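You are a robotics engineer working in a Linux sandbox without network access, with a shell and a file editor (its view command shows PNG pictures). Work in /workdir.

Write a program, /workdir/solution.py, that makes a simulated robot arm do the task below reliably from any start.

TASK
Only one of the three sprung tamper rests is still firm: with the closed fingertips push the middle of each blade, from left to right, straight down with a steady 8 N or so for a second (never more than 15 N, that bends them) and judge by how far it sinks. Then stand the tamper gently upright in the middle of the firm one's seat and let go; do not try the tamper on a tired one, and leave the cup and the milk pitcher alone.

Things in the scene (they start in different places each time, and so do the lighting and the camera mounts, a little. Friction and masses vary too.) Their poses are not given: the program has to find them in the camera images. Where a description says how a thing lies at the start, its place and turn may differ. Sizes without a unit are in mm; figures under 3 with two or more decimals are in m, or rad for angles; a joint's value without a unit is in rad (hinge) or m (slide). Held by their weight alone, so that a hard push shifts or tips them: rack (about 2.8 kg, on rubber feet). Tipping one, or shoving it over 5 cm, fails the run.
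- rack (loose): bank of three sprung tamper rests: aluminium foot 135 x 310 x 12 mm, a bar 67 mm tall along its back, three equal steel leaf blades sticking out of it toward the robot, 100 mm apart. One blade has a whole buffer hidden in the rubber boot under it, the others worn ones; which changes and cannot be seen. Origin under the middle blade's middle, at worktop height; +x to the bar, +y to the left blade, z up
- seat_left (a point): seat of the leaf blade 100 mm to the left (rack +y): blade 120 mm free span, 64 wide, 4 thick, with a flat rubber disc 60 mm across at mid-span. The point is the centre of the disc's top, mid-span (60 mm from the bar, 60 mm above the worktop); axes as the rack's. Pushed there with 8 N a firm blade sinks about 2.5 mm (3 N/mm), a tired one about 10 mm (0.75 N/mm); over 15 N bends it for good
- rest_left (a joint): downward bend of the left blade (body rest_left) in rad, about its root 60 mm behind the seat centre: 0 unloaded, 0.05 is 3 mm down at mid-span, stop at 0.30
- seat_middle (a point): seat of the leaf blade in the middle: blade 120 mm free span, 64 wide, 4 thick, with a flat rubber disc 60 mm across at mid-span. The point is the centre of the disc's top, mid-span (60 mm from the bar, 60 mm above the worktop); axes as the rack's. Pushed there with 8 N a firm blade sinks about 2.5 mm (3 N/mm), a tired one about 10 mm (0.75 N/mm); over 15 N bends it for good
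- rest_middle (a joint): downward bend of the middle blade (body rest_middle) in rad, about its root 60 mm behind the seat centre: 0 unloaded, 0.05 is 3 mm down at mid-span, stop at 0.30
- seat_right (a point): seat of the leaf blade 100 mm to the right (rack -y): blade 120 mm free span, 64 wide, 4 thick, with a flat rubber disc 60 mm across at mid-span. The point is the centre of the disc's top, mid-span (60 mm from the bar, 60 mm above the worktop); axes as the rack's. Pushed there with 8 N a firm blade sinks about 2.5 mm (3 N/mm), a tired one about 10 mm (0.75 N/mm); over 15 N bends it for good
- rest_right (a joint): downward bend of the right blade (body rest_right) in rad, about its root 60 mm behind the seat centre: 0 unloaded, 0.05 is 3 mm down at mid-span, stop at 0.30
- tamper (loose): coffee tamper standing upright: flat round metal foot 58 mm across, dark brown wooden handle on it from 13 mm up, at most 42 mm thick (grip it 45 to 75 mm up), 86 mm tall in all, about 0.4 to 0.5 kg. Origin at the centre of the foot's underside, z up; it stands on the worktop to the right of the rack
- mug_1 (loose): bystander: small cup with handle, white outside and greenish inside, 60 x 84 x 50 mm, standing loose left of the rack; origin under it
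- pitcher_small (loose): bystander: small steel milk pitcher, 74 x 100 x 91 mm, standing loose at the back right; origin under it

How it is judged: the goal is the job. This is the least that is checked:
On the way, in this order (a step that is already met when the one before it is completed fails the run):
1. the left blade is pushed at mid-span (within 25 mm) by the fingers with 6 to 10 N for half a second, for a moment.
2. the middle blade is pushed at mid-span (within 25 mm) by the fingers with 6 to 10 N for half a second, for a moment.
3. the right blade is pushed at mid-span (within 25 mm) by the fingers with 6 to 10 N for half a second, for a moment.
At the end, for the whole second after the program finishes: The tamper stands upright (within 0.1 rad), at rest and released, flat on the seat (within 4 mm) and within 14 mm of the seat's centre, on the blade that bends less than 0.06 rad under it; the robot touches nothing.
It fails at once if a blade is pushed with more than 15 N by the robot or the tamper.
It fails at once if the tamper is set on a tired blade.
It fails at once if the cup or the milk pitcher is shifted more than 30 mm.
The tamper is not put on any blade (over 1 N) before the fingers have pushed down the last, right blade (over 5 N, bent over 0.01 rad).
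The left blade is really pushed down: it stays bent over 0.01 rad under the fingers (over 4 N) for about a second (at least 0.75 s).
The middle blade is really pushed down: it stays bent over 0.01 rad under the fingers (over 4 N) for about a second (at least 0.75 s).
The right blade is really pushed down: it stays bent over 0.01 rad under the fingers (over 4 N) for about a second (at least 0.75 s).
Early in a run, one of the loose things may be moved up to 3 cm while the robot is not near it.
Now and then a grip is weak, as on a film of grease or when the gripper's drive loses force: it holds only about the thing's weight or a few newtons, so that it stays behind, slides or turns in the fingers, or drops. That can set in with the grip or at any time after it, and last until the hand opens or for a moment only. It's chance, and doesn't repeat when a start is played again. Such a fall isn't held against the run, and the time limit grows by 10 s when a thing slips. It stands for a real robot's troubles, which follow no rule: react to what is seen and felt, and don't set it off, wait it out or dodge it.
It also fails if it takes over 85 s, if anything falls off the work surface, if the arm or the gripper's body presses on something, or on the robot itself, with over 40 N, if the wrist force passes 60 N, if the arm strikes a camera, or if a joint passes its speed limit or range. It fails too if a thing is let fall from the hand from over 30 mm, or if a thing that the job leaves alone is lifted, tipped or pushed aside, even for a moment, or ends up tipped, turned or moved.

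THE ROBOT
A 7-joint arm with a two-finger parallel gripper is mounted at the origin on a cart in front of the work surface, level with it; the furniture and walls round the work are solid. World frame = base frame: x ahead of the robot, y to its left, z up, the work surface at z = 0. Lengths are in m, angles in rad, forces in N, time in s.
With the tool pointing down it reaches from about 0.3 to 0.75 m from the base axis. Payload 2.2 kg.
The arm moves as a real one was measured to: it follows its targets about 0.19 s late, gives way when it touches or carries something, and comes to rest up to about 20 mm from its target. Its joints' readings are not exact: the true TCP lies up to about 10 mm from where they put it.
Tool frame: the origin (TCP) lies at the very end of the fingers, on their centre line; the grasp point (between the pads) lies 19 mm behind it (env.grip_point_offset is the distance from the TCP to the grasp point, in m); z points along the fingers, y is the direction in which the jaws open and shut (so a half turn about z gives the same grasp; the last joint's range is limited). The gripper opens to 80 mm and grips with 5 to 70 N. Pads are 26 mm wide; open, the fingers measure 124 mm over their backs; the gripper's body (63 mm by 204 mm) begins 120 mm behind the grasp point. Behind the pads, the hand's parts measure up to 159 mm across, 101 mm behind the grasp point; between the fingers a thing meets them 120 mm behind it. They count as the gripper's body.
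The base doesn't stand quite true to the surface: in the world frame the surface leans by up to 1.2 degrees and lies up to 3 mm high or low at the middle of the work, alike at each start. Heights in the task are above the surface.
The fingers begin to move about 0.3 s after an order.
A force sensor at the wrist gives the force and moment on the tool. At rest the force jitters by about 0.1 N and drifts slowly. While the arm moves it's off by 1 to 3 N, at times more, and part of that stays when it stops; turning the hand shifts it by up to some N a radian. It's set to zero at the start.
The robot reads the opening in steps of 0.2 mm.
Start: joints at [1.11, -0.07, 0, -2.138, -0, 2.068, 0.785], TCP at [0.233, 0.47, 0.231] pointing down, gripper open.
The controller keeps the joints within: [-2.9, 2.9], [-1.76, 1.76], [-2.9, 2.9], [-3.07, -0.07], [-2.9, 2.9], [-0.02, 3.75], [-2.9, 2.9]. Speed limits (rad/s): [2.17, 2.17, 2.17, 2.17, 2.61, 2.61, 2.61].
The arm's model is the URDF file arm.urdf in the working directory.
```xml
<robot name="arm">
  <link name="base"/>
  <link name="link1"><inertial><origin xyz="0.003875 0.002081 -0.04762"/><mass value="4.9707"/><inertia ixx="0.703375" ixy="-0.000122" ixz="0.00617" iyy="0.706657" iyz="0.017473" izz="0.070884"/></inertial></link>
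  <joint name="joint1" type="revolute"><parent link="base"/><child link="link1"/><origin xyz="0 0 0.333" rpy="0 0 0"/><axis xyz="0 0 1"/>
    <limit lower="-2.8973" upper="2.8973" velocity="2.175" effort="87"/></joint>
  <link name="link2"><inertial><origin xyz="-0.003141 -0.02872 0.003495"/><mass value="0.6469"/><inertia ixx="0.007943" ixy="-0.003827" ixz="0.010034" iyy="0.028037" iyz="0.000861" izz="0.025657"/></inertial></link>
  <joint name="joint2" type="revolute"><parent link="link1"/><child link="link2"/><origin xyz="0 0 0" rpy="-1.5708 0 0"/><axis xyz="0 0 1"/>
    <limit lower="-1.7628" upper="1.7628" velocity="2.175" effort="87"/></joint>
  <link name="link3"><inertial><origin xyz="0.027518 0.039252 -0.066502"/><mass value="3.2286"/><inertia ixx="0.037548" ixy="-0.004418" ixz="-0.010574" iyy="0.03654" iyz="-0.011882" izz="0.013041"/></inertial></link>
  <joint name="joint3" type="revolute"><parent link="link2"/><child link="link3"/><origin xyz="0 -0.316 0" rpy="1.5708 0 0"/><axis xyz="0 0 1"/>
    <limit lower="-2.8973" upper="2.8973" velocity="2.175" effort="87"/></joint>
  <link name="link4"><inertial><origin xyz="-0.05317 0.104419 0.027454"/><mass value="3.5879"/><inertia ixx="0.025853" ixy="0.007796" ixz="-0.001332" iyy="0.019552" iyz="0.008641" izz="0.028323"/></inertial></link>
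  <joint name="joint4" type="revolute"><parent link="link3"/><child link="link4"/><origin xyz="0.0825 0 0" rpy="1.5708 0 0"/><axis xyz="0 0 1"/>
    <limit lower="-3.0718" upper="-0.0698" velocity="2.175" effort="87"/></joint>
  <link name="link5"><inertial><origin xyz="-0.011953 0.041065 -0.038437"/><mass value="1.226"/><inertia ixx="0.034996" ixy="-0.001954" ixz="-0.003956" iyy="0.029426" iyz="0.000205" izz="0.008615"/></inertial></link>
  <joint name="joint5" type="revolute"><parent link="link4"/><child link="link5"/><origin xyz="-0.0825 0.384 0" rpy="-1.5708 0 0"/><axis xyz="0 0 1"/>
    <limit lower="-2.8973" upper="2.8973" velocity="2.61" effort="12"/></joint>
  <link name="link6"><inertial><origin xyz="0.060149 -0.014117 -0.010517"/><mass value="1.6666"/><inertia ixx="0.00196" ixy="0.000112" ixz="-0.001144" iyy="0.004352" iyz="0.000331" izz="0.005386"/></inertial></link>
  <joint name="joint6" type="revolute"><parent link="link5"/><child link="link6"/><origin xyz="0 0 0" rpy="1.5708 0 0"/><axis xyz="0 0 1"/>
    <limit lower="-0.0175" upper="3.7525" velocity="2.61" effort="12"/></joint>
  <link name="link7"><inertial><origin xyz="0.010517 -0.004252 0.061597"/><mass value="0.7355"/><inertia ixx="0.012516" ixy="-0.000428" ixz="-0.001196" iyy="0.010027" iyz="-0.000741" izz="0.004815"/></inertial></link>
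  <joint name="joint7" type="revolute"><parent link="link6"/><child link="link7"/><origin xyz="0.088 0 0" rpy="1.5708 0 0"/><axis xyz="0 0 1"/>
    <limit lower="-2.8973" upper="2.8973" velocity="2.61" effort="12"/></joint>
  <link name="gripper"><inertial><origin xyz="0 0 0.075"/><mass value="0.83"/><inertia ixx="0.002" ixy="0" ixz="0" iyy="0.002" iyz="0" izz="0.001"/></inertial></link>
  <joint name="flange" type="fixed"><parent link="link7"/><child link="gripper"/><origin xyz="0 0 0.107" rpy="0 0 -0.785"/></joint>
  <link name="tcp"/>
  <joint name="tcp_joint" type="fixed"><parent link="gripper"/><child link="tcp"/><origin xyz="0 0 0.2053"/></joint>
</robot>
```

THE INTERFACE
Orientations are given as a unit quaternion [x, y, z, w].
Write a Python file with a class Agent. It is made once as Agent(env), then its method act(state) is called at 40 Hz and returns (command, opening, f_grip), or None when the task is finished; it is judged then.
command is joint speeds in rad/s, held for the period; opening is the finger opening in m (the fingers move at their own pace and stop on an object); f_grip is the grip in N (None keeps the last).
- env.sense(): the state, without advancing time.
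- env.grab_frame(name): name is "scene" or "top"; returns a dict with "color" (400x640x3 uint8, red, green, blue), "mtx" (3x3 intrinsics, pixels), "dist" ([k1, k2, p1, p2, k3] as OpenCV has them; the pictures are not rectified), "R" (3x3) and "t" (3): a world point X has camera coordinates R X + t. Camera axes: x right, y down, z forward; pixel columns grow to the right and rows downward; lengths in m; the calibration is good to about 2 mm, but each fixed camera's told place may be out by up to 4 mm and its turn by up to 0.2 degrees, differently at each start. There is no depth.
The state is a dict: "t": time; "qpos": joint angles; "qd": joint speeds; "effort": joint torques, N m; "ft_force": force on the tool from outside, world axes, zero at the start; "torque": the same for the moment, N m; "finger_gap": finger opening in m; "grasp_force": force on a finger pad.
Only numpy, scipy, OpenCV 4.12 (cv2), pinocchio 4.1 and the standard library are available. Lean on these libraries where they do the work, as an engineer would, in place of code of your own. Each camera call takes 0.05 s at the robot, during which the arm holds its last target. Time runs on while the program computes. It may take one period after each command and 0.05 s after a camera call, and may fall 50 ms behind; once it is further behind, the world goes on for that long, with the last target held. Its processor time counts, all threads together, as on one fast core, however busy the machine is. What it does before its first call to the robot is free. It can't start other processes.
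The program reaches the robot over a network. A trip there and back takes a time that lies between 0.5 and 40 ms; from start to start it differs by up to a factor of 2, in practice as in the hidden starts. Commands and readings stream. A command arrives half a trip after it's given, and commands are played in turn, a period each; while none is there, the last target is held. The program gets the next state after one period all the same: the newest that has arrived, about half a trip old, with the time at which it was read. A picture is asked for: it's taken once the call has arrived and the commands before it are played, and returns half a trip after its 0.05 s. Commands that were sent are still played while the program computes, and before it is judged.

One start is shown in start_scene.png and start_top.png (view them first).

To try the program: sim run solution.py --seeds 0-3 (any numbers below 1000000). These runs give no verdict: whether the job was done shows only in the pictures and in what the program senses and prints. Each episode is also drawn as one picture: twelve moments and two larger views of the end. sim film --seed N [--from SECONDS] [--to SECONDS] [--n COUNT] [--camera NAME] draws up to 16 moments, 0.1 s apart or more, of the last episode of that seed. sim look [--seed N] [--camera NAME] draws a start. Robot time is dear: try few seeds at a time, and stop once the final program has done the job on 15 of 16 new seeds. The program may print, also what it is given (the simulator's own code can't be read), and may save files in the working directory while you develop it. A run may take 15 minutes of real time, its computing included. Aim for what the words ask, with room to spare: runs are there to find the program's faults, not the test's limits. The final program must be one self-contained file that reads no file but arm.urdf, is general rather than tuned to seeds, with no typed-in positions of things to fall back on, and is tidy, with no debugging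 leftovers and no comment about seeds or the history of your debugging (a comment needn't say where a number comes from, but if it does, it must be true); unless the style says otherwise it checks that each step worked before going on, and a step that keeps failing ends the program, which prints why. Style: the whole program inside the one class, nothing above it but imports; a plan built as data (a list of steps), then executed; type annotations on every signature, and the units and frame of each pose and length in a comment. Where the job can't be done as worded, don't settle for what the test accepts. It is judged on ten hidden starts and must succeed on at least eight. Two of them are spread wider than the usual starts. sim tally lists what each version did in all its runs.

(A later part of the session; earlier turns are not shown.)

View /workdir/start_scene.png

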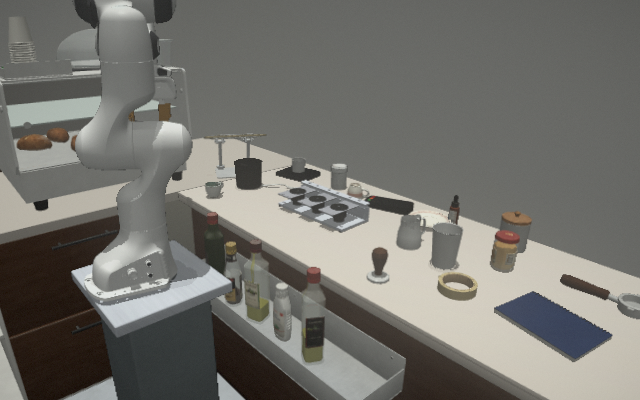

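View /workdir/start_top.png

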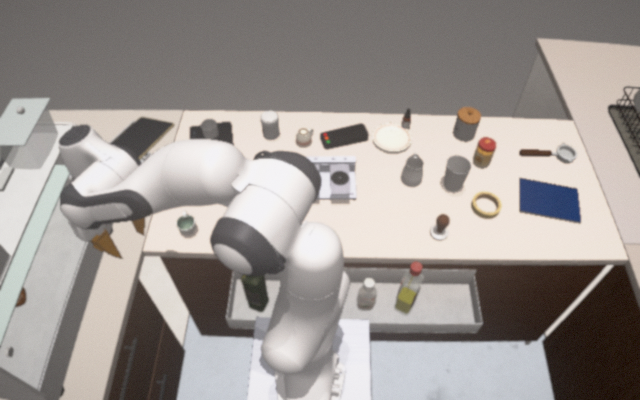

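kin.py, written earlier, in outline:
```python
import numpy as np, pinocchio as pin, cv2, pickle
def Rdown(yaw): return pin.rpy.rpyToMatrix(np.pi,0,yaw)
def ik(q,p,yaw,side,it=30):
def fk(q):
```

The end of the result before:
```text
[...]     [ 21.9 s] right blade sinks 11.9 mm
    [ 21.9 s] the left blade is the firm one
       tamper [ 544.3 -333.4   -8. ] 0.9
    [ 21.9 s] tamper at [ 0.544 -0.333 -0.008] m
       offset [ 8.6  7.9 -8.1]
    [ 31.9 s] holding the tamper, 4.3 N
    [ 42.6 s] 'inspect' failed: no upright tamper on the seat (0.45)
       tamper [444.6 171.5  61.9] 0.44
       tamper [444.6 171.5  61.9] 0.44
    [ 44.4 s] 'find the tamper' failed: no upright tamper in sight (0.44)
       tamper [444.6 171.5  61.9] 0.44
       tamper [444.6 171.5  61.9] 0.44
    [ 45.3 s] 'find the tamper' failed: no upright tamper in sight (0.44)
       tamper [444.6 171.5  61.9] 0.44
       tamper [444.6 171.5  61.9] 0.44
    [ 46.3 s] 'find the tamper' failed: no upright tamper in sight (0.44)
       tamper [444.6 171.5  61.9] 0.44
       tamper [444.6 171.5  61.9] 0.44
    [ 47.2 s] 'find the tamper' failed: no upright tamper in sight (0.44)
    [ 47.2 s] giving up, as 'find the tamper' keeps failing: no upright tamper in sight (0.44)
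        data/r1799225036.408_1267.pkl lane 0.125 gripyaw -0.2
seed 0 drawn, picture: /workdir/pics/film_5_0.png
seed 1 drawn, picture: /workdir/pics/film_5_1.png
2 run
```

```bash
cd /workdir; cat > show.py <<'E'
from kin import *
import sys
np.set_printoptions(precision=1,suppress=True,linewidth=200)
def proj(f,P): return cv2.projectPoints(np.asarray(P,float).reshape(-1,3),cv2.Rodrigues(f['R'])[0],f['t'],f['mtx'],f['dist'])[0][:,0]
fr,log=pickle.load(open(sys.argv[1],'rb'))
if sys.argv[2]=='log':
  for s,ref,trim,op,yaw in log[::int(sys.argv[5])]:
    if float(sys.argv[3])<=s['t']<=float(sys.argv[4]):
      M=fk(s['qpos']);print(f"{s['t']:.2f}",M.translation*1e3,(M.translation-ref)*1e3,'tilt',M.rotation[:2,2]*1e3,'F',s['ft_force'],f"gap {s['finger_gap']*1e3:.1f} g {s['grasp_force']:.1f}")
else:
  print([round(f[0]['t'],1) for f in fr]); rows=[]
  for i in map(int,sys.argv[3:]):
    s,F,*_=fr[i]; r=[]
    for f in F.values():
      u,v=proj(f,fk(s['qpos']).translation-[0,0,.06])[0].astype(int)
      r.append(cv2.resize(cv2.getRectSubPix(f['color'],(130,90),(int(u),int(v)))[...,::-1],None,fx=5,fy=5,interpolation=cv2.INTER_CUBIC))
    rows.append(np.hstack(r))
  cv2.imwrite('z.png',np.vstack(rows))
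E
f=data/r1799225036.408_1267.pkl; python3 show.py $f log 3 9 4; python3 show.py $f log 22 43 8; python3 show.py $f img 5 6 7
```

View /workdir/z.png

View /workdir/pics/film_5_1.png

```text
3.06 [367.9 369.6 251.8] [-15.5  32.5  26.8] tilt [-12.1 -12.8] F [-3.5 -1.3 -0.4] gap 0.5 g 0.0
3.16 [375.  352.7 240.7] [-15.7  35.7  30.1] tilt [ -7.4 -14.4] F [-2.1 -1.1  0.7] gap 0.5 g 0.0
3.26 [382.8 333.4 226.5] [-15.6  37.6  31.2] tilt [ -3.1 -13.5] F [-2.4  0.7 -0.8] gap 0.5 g 0.0
3.36 [390.7 311.7 211.1] [-15.6  37.6  31.4] tilt [-1.3 -9.1] F [-5.7 -0.9 -0.5] gap 0.5 g 0.0
3.46 [398.4 288.8 195.6] [-15.5  35.9  31.1] tilt [-1.2 -2.2] F [-4.1 -0.9  1. ] gap 0.5 g 0.0
3.56 [406.  266.4 179.1] [-15.2  33.6  29.1] tilt [-2.8  4.3] F [-5.2 -1.5 -1. ] gap 0.5 g 0.0
3.66 [413.4 245.1 162.2] [-14.4  30.5  25.2] tilt [-5.  8.] F [-4.6 -1.1 -1.6] gap 0.5 g 0.0
3.76 [420.5 225.2 146.1] [-12.9  26.3  20.4] tilt [-6.7  8.7] F [-3.3 -0.8 -0.9] gap 0.5 g 0.0
3.86 [427.2 207.4 131.9] [-10.7  21.1  15.2] tilt [-7.4  7. ] F [-5.4 -0.7 -1.4] gap 0.5 g 0.0
3.96 [433.3 192.2 120.2] [-7.9 14.8 10. ] tilt [-7.4  4.3] F [-6.  -0.8 -2.7] gap 0.5 g 0.0
4.06 [438.3 180.3 111.4] [-4.8  8.   4.8] tilt [-6.9  1.8] F [-4.4 -0.3 -0.2] gap 0.5 g 0.0
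4.16 [442.1 172.1 105.6] [-1.3  1.  -0.1] tilt [-6.1  0.2] F [-4.8 -0.9  0.1] gap 0.5 g 0.0
4.26 [444.5 167.8 102.8] [ 1.  -3.3 -2.9] tilt [-5.1 -0.4] F [-5.  -1.6 -0.4] gap 0.5 g 0.0
4.36 [445.2 167.2 102.4] [ 1.7 -3.9 -3.3] tilt [-3.7 -0.5] F [-5.3 -0.2  0.4] gap 0.5 g 0.0
4.46 [445.4 167.5 102.4] [ 1.9 -3.6 -3.3] tilt [-2.8 -0.8] F [-5.6 -0.5  0.2] gap 0.5 g 0.0
4.56 [445.2 168.5 102.4] [ 1.7 -2.6 -3.3] tilt [-2.1 -0.9] F [-5.2 -0.5  0.3] gap 0.5 g 0.0
4.66 [444.8 170.1 102.5] [ 1.3 -1.  -3.2] tilt [-1.4 -1. ] F [-5.  -0.8 -0.1] gap 0.5 g 0.0
4.76 [444.3 171.9 102.6] [ 0.8  0.8 -3.1] tilt [-0.8 -1.2] F [-5.1 -0.7  0. ] gap 0.5 g 0.0
5.11 [443.7 174.2 102.7] [ 0.4  3.7 -1.4] tilt [ 0.1 -1.3] F [-5.3 -0.6  0.1] gap 0.5 g 0.0
5.21 [443.9 174.  103. ] [1.2 4.9 2.1] tilt [ 0.6 -1.1] F [-5.2 -0.5  0.1] gap 0.5 g 0.0
5.31 [444.1 173.7 103.2] [2.1 6.5 6.7] tilt [ 1.3 -0.9] F [-5.5 -0.3  0.3] gap 0.5 g 0.0
5.41 [443.9 172.3 102.6] [ 2.7  7.2 10.7] tilt [ 2.1 -2. ] F [-5.6 -0.4 -0.3] gap 0.5 g 0.0
5.51 [443.  169.6 100.8] [ 2.5  6.3 13.1] tilt [ 2.7 -2.2] F [-5.2 -0.3  0.4] gap 0.5 g 0.0
5.61 [441.4 166.6  97.5] [ 1.3  4.5 12.7] tilt [ 3.6 -0.7] F [-5.5 -0.   0.2] gap 0.5 g 0.0
5.71 [439.4 164.3  92.6] [-0.6  2.6  8.8] tilt [3.  0.7] F [-6.  -0.7 -0.9] gap 0.5 g 0.0
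5.81 [437.7 162.2  87.5] [-2.2  0.6  5.3] tilt [1.1 0.8] F [-6.  -0.7 -0.5] gap 0.5 g 0.0
5.91 [437.1 160.8  83.9] [-2.8 -0.8  3.3] tilt [-0.8  0.1] F [-6.  -0.  -0.6] gap 0.5 g 0.0
6.01 [437.3 160.1  81.6] [-2.6 -1.6  2.6] tilt [-1.5 -0.4] F [-5.6 -0.4  0.2] gap 0.5 g 0.0
6.11 [437.7 159.6  79.8] [-2.2 -2.1  2.3] tilt [-1.4 -0.5] F [-5.4  0.   0.1] gap 0.5 g 0.0
6.21 [438.  159.6  77.8] [-1.9 -2.1  2. ] tilt [-1.2 -0.6] F [-5.5 -0.2  0.4] gap 0.5 g 0.0
6.31 [438.2 159.7  75.9] [-1.8 -2.   1.7] tilt [-1.  -0.7] F [-5.3 -0.5 -0. ] gap 0.5 g 0.0
6.41 [438.3 160.1  73.9] [-1.7 -1.6  1.3] tilt [-0.8 -0.8] F [-5.4 -0.2  0.4] gap 0.5 g 0.0
6.51 [438.5 160.5  72.1] [-1.5 -1.2  1. ] tilt [-0.7 -0.7] F [-5.1 -0.7  0. ] gap 0.5 g 0.0
6.61 [438.9 161.1  70.4] [-1.1 -0.6  1. ] tilt [-0.5 -0.4] F [-5.5 -0.3 -0.3] gap 0.5 g 0.0
6.71 [439.2 161.4  69. ] [-0.7 -0.3  1.1] tilt [-1.  -0.2] F [-6.9 -1.3  2.7] gap 0.5 g 1.1
6.81 [439.4 161.4  68.2] [-0.6 -0.3  2. ] tilt [-2.1  0.3] F [-7.5 -0.6  3.7] gap 0.5 g 2.0
6.91 [439.4 161.4  67.6] [-0.5 -0.3  3. ] tilt [-2.9  0.8] F [-8.3 -1.   5.5] gap 0.5 g 2.8
7.01 [439.4 161.4  67.1] [-0.5 -0.3  3.4] tilt [-3.6  1.5] F [-8.7 -1.3  7. ] gap 0.5 g 3.5
7.11 [439.5 161.4  66.6] [-0.5 -0.3  3.2] tilt [-4.3  2.1] F [-9.2 -0.9  8.4] gap 0.5 g 4.2
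7.21 [439.5 161.5  66.4] [-0.5 -0.2  2.7] tilt [-4.8  2.6] F [-9.6 -1.5  8.8] gap 0.5 g 4.5
7.31 [439.5 161.5  66.4] [-0.4 -0.2  2.4] tilt [-5.   3.1] F [-9.6 -1.5  9.1] gap 0.5 g 4.5
7.41 [439.5 161.5  66.4] [-0.5 -0.2  2. ] tilt [-5.   3.3] F [-9.6 -1.7  8.9] gap 0.5 g 4.5
7.51 [439.5 161.5  66.4] [-0.5 -0.2  1.6] tilt [-5.   3.3] F [-9.8 -1.7  9. ] gap 0.5 g 4.5
7.61 [439.5 161.5  66.4] [-0.5 -0.2  1.3] tilt [-5.1  3.3] F [-9.7 -1.6  8.9] gap 0.5 g 4.5
7.71 [439.5 161.5  66.4] [-0.4 -0.2  0.9] tilt [-5.   3.3] F [-9.6 -1.6  8.9] gap 0.5 g 4.5
7.81 [439.5 161.5  66.4] [-0.4 -0.2  0.6] tilt [-5.   3.3] F [-9.6 -1.7  8.7] gap 0.5 g 4.5
7.91 [439.5 161.5  66.4] [-0.4 -0.2  0.3] tilt [-5.   3.3] F [-9.6 -1.9  8.7] gap 0.5 g 4.5
8.01 [439.5 161.5  66.4] [-0.5 -0.2  0. ] tilt [-5.   3.3] F [-9.9 -1.8  8.8] gap 0.5 g 4.5
8.11 [439.5 161.5  66.4] [-0.4 -0.2 -0.3] tilt [-5.   3.3] F [-9.8 -2.   8.7] gap 0.5 g 4.5
8.21 [439.5 161.5  66.4] [-0.5 -0.2 -0.7] tilt [-5.1  3.3] F [-10.   -2.    8.7] gap 0.5 g 4.5
8.31 [439.5 161.5  66.4] [-0.4 -0.2 -4.4] tilt [-4.9  3.3] F [-9.9 -1.9  8.9] gap 0.5 g 4.4
8.41 [439.7 161.6  66.5] [ -0.3  -0.1 -11.6] tilt [-4.7  3.4] F [-9.9 -2.1  8.3] gap 0.5 g 4.3
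8.51 [441.3 161.7  68. ] [  1.3   0.  -18.7] tilt [-1.5  4.6] F [-7.7 -1.   3.5] gap 0.5 g 2.0
8.61 [444.8 162.3  71.9] [  4.9   0.6 -21.5] tilt [6.9 7.5] F [-5.4  0.3 -1.2] gap 0.5 g 0.0
8.71 [448.9 163.1  78.1] [  8.9   1.4 -17.8] tilt [19.4 11.6] F [-5.2 -0.8 -0.6] gap 0.5 g 0.0
8.81 [451.1 164.   84.4] [ 10.1   6.3 -12.1] tilt [27.6 15.1] F [-4.9 -0.8  0.2] gap 0.5 g 0.0
8.91 [451.  164.2  88.6] [ 6.9 17.5 -9.6] tilt [28.5 15.8] F [-6.2 -0.4 -0.9] gap 0.5 g 0.0
22.17 [500.7 -31.8  84.6] [ 11.1  -1.8 -10.6] tilt [34.5  1.3] F [-5.3 -0.3  0.1] gap 0.5 g 0.0
22.37 [495.9 -31.8  88.1] [  6.3  -1.9 -19. ] tilt [19.7  1.6] F [-6.1 -0.6 -0.7] gap 0.5 g 0.0
22.57 [491.2 -31.2 103.5] [ 1.4 -0.4 -8.4] tilt [4.7 1.6] F [-4.8 -0.2  0. ] gap 0.5 g 0.0
22.77 [490.7 -30.3 114.4] [-2.6 21.9  1.2] tilt [2.7 1.1] F [-5.6  0.2  0.9] gap 0.5 g 0.0
22.97 [490.7 -44.9 117. ] [-10.1  53.4   0.8] tilt [ 2.3 -4.5] F [-4.8  1.7  0.7] gap 0.5 g 0.0
23.17 [496.7 -92.5 120.9] [-14.4  67.8   0.7] tilt [ 3.4 -5.9] F [-4.1 -0.1 -0.5] gap 0.5 g 0.0
23.37 [ 506.4 -165.7  124.9] [-15.8  61.4   0.4] tilt [-5.1 -7. ] F [-6.4 -0.9  0.1] gap 0.5 g 0.0
23.57 [ 518.9 -239.3  130.8] [-13.1  46.9   2.6] tilt [-2.1  3.1] F [-7.  -1.1 -0.2] gap 0.5 g 0.0
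23.77 [ 531.5 -299.   134.6] [-7.1 27.8  3.8] tilt [5.9 8. ] F [-4.7 -1.6  1. ] gap 0.5 g 0.0
23.97 [ 542.4 -337.7  126.1] [ 1.4  3.4 -5.7] tilt [-3.3 -5.4] F [-4.2  0.1  0.5] gap 0.5 g 0.0
24.17 [ 548.  -349.5  123.2] [ 7.  -8.3 -8.6] tilt [-1.9 -2. ] F [-5.9 -1.2  0.4] gap 0.5 g 0.0
24.37 [ 549.4 -345.5  126.2] [ 8.4 -4.4 -5.6] tilt [-3.4  2.7] F [-5.2 -0.8 -0.7] gap 0.5 g 0.0
24.57 [ 548.  -342.   133.1] [ 7.  -0.9  1.3] tilt [-5.1  1.3] F [-5.5 -0.7  0.1] gap 0.5 g 0.0
24.77 [ 542.3 -340.6  135.1] [1.3 0.5 3.3] tilt [-8.7 -2. ] F [-4.4 -0.5 -0.4] gap 0.5 g 0.0
24.97 [ 536.9 -339.9  133.1] [-4.1  1.3  1.3] tilt [-13.7   0.5] F [-5.1 -0.7 -0.6] gap 0.5 g 0.0
25.17 [ 535.1 -339.9  132. ] [-5.9  1.3  0.2] tilt [-15.4   2.4] F [-5.3 -0.5  0.2] gap 0.5 g 0.0
25.37 [ 535.3 -339.7  131.9] [-5.7  1.4  0.1] tilt [-14.7   2.8] F [-5.3 -0.5  0.1] gap 0.5 g 0.0
25.57 [ 536.  -340.8  132.2] [-5.   0.4  0.4] tilt [-12.5  -0.6] F [-5.3 -0.4  0.1] gap 0.5 g 0.0
25.77 [ 538.1 -341.9  131.5] [-2.9 -0.8 -0.3] tilt [-8.6 -7. ] F [-5.4 -0.1 -0.2] gap 0.5 g 0.0
26.07 [ 540.3 -341.1  130.6] [-0.1  0.1  2.1] tilt [-3.8 -6.5] F [-4.9 -0.6  0.2] gap 0.5 g 0.0
26.27 [ 541.7 -340.2  129.6] [2.9 1.1 9.8] tilt [ 2.3 -2. ] F [-4.8 -0.7  0.2] gap 4.6 g 0.0
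26.48 [ 540.8 -340.2  122.5] [ 3.8  1.4 12.7] tilt [6.4 4.4] F [-5.6  0.5 -0.6] gap 23.6 g 0.0
26.68 [ 537.9 -340.3  110.9] [2.2 1.4 8.1] tilt [6.2 7.8] F [-6.5 -0.6 -0. ] gap 43.7 g 0.0
26.88 [ 535.5 -340.3  101.8] [0.1 1.4 0.3] tilt [3.5 6.6] F [-7.1  0.3 -0. ] gap 63.6 g 0.0
27.07 [ 535.7 -340.6   99.2] [ 0.3  1.1 -2.2] tilt [3.9 3.5] F [-6.2  0.6 -0. ] gap 68.0 g 0.0
27.27 [ 536.1 -341.4   99.4] [0.7 0.3 1.5] tilt [5.1 0.9] F [-6.1  0.2  0. ] gap 68.0 g 0.0
27.48 [ 536.5 -341.3   98.1] [1.1 0.5 8.8] tilt [5.2 0.6] F [-6.5  0.3  0.1] gap 68.0 g 0.0
27.68 [ 537.2 -340.6   91.3] [ 1.8  1.2 14.2] tilt [4. 2.] F [-5.7 -0.4  0.8] gap 68.0 g 0.0
27.88 [ 536.3 -340.1   78.9] [ 0.9  1.7 15.3] tilt [0.5 3.5] F [-6.6 -0.1 -0.4] gap 68.0 g 0.0
28.07 [ 534.4 -340.9   63.7] [-1.   0.9 12.6] tilt [-4.7  1.7] F [-5.8  0.3  0.1] gap 68.0 g 0.0
28.27 [ 534.1 -341.8   49.1] [-1.3 -0.   7.1] tilt [-4.9 -0.2] F [-6.4 -1.  -0.3] gap 68.0 g 0.0
28.48 [ 534.6 -342.3   39. ] [-0.8 -0.6  1.3] tilt [-3.7 -1.2] F [-5.6 -0.1  0.3] gap 68.0 g 0.0
28.68 [ 535.1 -342.3   35.5] [-0.3 -0.6 -2. ] tilt [-2.  -1.1] F [-6.2  0.  -0.2] gap 68.0 g 0.0
28.88 [ 535.5 -342.3   35.6] [ 0.1 -0.6 -2. ] tilt [-0.5 -1. ] F [-6.3  0.1  0. ] gap 68.0 g 0.0
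29.07 [ 535.6 -342.2   35.6] [ 0.2 -0.5 -2. ] tilt [-0.1 -0.7] F [-6.2  0.1  0.1] gap 68.0 g 0.0
29.27 [ 535.6 -342.2   35.6] [ 0.2 -0.5 -2. ] tilt [ 0.1 -0.7] F [-6.2  0.3  0.1] gap 68.0 g 0.0
29.48 [ 535.7 -342.2   35.6] [ 0.2 -0.5 -2. ] tilt [ 0.2 -0.7] F [-6.3  0.2 -0.1] gap 68.0 g 0.0
29.68 [ 535.6 -342.3   35.7] [ 0.2 -0.5 -1.9] tilt [ 0.1 -0.8] F [-6.   0.1 -0.2] gap 68.0 g 0.0
29.88 [ 535.5 -343.    36.2] [ 0.1 -1.3 -1.3] tilt [ 0.6 -1.8] F [-6.2  0.2  0. ] gap 68.0 g 0.0
30.07 [ 535.4 -343.2   36.4] [ 0.  -1.5 -1.1] tilt [ 0.8 -2.1] F [-6.1  0.2  0.2] gap 63.9 g 0.0
30.27 [ 535.5 -343.2   36.4] [ 0.1 -1.4 -1.2] tilt [ 0.7 -2. ] F [-6.3  0.1  0.1] gap 44.8 g 0.0
30.48 [ 535.6 -343.1   36.4] [ 0.2 -1.4 -1.2] tilt [ 1.3 -2. ] F [-6.3  0.2 -0.7] gap 36.3 g 49.9
30.68 [ 535.6 -343.1   36.4] [ 0.2 -1.3 -2.7] tilt [ 1.3 -1.9] F [-6.3  0.1 -1. ] gap 36.3 g 49.9
30.88 [ 535.6 -343.2   36.4] [ 0.2 -1.4 -8.6] tilt [ 1.3 -2. ] F [-6.   0.5 -2. ] gap 36.3 g 49.9
31.07 [ 535.6 -343.7   37. ] [  0.2  -1.9 -16.2] tilt [ 1.7 -3. ] F [-5.9  0.4 -4.9] gap 36.3 g 49.9
31.27 [ 536.4 -346.8   42.1] [  1.   -5.1 -17.8] tilt [  5.4 -12. ] F [-5.8  0.1 -3.8] gap 36.3 g 49.9
31.48 [ 537.3 -348.4   48.5] [  1.9  -6.7 -14.1] tilt [  8.3 -18.7] F [-6.1  0.5 -4.1] gap 36.3 g 49.9
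31.68 [ 537.1 -347.7   51.7] [  1.7  -6.  -10.9] tilt [  7.6 -17.4] F [-6.1  0.  -5.4] gap 36.3 g 49.9
31.88 [ 534.7 -343.6   58.1] [-0.7 -1.8 -4.5] tilt [ 1.7 -4.3] F [-6.4  0.4 -4.1] gap 36.3 g 49.9
32.08 [ 533.8 -341.    64.3] [-1.6  0.8  1.2] tilt [-0.8  1.4] F [-6.4  0.3 -4.7] gap 36.3 g 49.9
32.27 [ 534.3 -340.3   65.3] [-1.1  1.5 -3.3] tilt [-0.6  1.7] F [-6.4 -0.2 -4.4] gap 36.3 g 49.9
32.48 [ 535.3 -340.8   67.7] [ -0.1   0.9 -15.8] tilt [0.9 1.4] F [-6.6  0.3 -5.1] gap 36.3 g 49.9
32.67 [ 537.2 -342.5   80.5] [  1.7  -0.7 -27.3] tilt [5.2 1.5] F [-6.6  0.  -5.2] gap 36.3 g 49.9
32.88 [ 538.8 -343.3  106.2] [  2.2  -4.6 -31.3] tilt [8.4 1.1] F [-6.4  0.6 -3.6] gap 36.3 g 49.9
33.08 [ 539.5 -339.9  140.1] [ -6.7 -25.9 -11.4] tilt [9.7 3.6] F [-7.5 -1.9 -3.6] gap 36.3 g 49.9
33.27 [ 548.  -317.5  161. ] [-15.1 -47.2   9.4] tilt [12.3  9.7] F [-6.2 -2.3 -1.8] gap 36.3 g 49.9
33.48 [ 569.  -267.1  160.7] [-12.9 -45.1   9.1] tilt [ 6.9 15.1] F [-5.6  0.1 -5.5] gap 36.3 g 49.9
33.67 [ 584.4 -206.2  155.1] [-17.5 -35.7   3.5] tilt [-12.1  16.7] F [-5.2  3.  -3. ] gap 36.3 g 49.9
33.88 [ 599.  -155.1  152.1] [-22.8 -37.7   0.5] tilt [-17.2   7.1] F [-6.3  0.5 -2.4] gap 36.3 g 49.9
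34.08 [ 614.7 -114.1  146.1] [-11.9 -50.4  -5.6] tilt [-16.1 -16.6] F [-5.5 -0.7 -5. ] gap 36.3 g 49.9
34.27 [626.  -65.3 145.4] [ 11.7 -54.7  -6.3] tilt [-10.3 -19.9] F [-7.2 -1.  -4.2] gap 36.3 g 49.9
34.48 [624.4  -9.7 151.9] [ 23.2 -48.7   0.3] tilt [ -1.4 -23.8] F [-4.7  0.2 -3.9] gap 36.3 g 49.9
34.67 [607.5  48.9 155.5] [ 17.9 -34.9   3.8] tilt [  2.4 -12.7] F [-6.1 -0.1 -3.8] gap 36.3 g 49.9
34.88 [587.7  97.1 153.8] [  8.2 -25.    2.2] tilt [6.1 4.5] F [-5.5 -1.3 -5.4] gap 36.3 g 49.9
35.08 [572.2 130.5 150.6] [  0.8 -22.4  -1. ] tilt [ 1.3 11.6] F [-6.  -0.6 -5. ] gap 36.3 g 49.9
35.27 [564.5 155.1 150.4] [ -1.1 -20.2  -1.3] tilt [-0.9 10.2] F [-6.7  0.5 -4.5] gap 36.3 g 49.9
35.48 [559.5 174.3 151. ] [ -2.7 -14.2  -0.6] tilt [-0.1  8.1] F [-5.8  0.2 -3.5] gap 36.3 g 49.9
35.67 [559.  189.2 153. ] [-1.9 -3.8  1.3] tilt [4.1 7.7] F [-6.   0.3 -4. ] gap 36.3 g 49.9
35.88 [560.3 195.9 153.6] [-0.5  2.6  2. ] tilt [5.8 7. ] F [-6.2  0.6 -4.2] gap 36.3 g 49.9
36.08 [559.9 196.  153.2] [1.8 3.4 2.5] tilt [4.4 3.5] F [-6.2  0.1 -4.2] gap 36.3 g 49.9
36.27 [559.1 194.1 152.5] [10.7  4.   5. ] tilt [ 1.4 -3.3] F [-6.2  0.4 -4.2] gap 36.3 g 49.9
36.48 [555.  187.7 148.5] [23.3  2.1  6.5] tilt [ -4.1 -14.4] F [-5.5 -0.4 -3.5] gap 36.3 g 49.9
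36.67 [540.5 182.1 139.7] [30.2  2.   4.6] tilt [ -1.6 -21.5] F [-5.6 -0.4 -3.6] gap 36.3 g 49.9
36.88 [513.1 180.1 135.4] [26.1  6.2  4.8] tilt [  2.1 -14.4] F [-5.9 -0.2 -4.3] gap 36.3 g 49.9
37.08 [481.8 177.  133. ] [16.2  8.6  4.2] tilt [ 0.9 -0.8] F [-6.4 -0.1 -4.5] gap 36.3 g 49.9
37.27 [455.9 170.3 129.4] [6.2 6.1 1.9] tilt [-4.   9.2] F [-7.   0.1 -3.5] gap 36.3 g 49.9
37.48 [440.2 163.4 125.8] [-1.3  1.3 -1. ] tilt [-6.9 11.7] F [-6.1 -0.1 -4.1] gap 36.3 g 49.9
37.67 [435.  160.3 124.5] [-5.  -1.4 -2.2] tilt [-5.7  8.4] F [-6.3  0.2 -4.5] gap 36.3 g 49.9
37.88 [436.  159.6 124.8] [-4.  -2.1 -1.8] tilt [-1.6  4.2] F [-6.2 -0.  -4.2] gap 36.3 g 49.9
38.08 [436.8 158.9 125.2] [-3.2 -2.8 -1.4] tilt [0.6 1.3] F [-6.5  0.2 -4.5] gap 36.3 g 49.9
38.27 [438.3 160.2 126.6] [-1.7 -1.4 -0. ] tilt [3.5 1.1] F [-5.4 -0.  -4.4] gap 36.3 g 49.9
38.48 [439.7 161.7 127.8] [-0.3  0.   4.8] tilt [6.2 1.7] F [-5.9  0.  -4.2] gap 36.3 g 49.9
38.67 [438.9 161.9 126.1] [-1.1  0.3  6.7] tilt [2.7 0.6] F [-6.1  0.3 -4.4] gap 36.3 g 49.9
38.88 [438.2 160.9 122.3] [-1.8 -0.8  6.5] tilt [-3.4 -3.3] F [-6.1 -0.2 -4.5] gap 36.3 g 49.9
39.08 [439.  159.6 118.9] [-0.9 -2.1  6.7] tilt [-4.5 -7.8] F [-6.4  0.4 -4.3] gap 36.3 g 49.9
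39.27 [439.7 159.1 115.9] [-0.2 -2.6  7.2] tilt [ -4.4 -11. ] F [-6.4  0.2 -4.2] gap 36.3 g 49.9
39.48 [440.3 159.7 113.2] [ 0.3 -1.9  8.1] tilt [ -4.  -11.2] F [-6.2  0.6 -4.4] gap 36.3 g 49.9
39.67 [441.1 162.2 110.5] [1.2 0.5 9.1] tilt [-1.8 -4.8] F [-6.3  0.3 -4.1] gap 36.3 g 49.9
39.88 [441.8 163.8 107.9] [ 1.9  2.1 10.1] tilt [ 0.1 -0.6] F [-6.6 -0.1 -4.1] gap 36.3 g 49.9
40.08 [441.4 163.3 104.8] [ 1.4  1.6 10.5] tilt [ 0.7 -0.2] F [-6.6 -0.1 -4.6] gap 36.3 g 49.9
40.27 [441.4 162.7 102.9] [ 1.4  1.  11.2] tilt [ 2.6 -0.1] F [-6.5  0.  -1.1] gap 36.3 g 49.9
40.48 [442.4 162.6 102.5] [ 2.5  0.9 11.5] tilt [5.4 1.3] F [-7.2  0.1  0.3] gap 36.3 g 50.0
40.67 [442.8 162.6 102.5] [ 2.8  0.9 11.4] tilt [6.  2.2] F [-7.2  0.   0.5] gap 36.3 g 50.0
40.88 [442.8 162.6 102.5] [ 2.8  0.9 11.4] tilt [6.1 2.3] F [-7.2  0.2 -0.1] gap 37.3 g 22.1
41.08 [443.6 162.3 102.4] [ 3.6  0.6 11.4] tilt [8.4 1.6] F [-6.3  0.2  0.3] gap 54.6 g 0.0
41.27 [443.8 162.2 102.5] [3.9 0.5 6.9] tilt [9.  1.4] F [-6.1 -0.   0.3] gap 67.5 g 0.0
41.48 [444.3 162.  103. ] [  4.4   0.3 -11.5] tilt [10.1  1.9] F [-6.7 -0.1  0.4] gap 68.0 g 0.0
41.67 [450.8 161.9 116.9] [ 10.9   0.2 -27.2] tilt [29.3 12.1] F [-6.7  0.7 -2. ] gap 68.0 g 0.0
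41.88 [452.5 163.8 146. ] [ 12.5   2.1 -31.5] tilt [32.8 24.9] F [-6.  -1.2 -0.1] gap 68.0 g 0.0
42.08 [452.8 165.9 179.1] [ 12.9   4.2 -28. ] tilt [30.8 36.2] F [-7.6 -1.4  0.7] gap 68.0 g 0.0
42.27 [453.4 167.  208.5] [ 13.5   5.3 -17.5] tilt [29.6 43.2] F [-4.8 -0.2  1.4] gap 68.0 g 0.0
42.48 [454.2 167.1 228. ] [14.2  5.5 -2.5] tilt [30.7 44.5] F [-5.4 -1.1  0.1] gap 68.0 g 0.0
[2.2, 4.8, 10.8, 17.3, 21.9, 25.8, 42.6, 42.6, 44.4, 44.4, 45.3, 45.3, 46.3, 46.3, 47.2]
```

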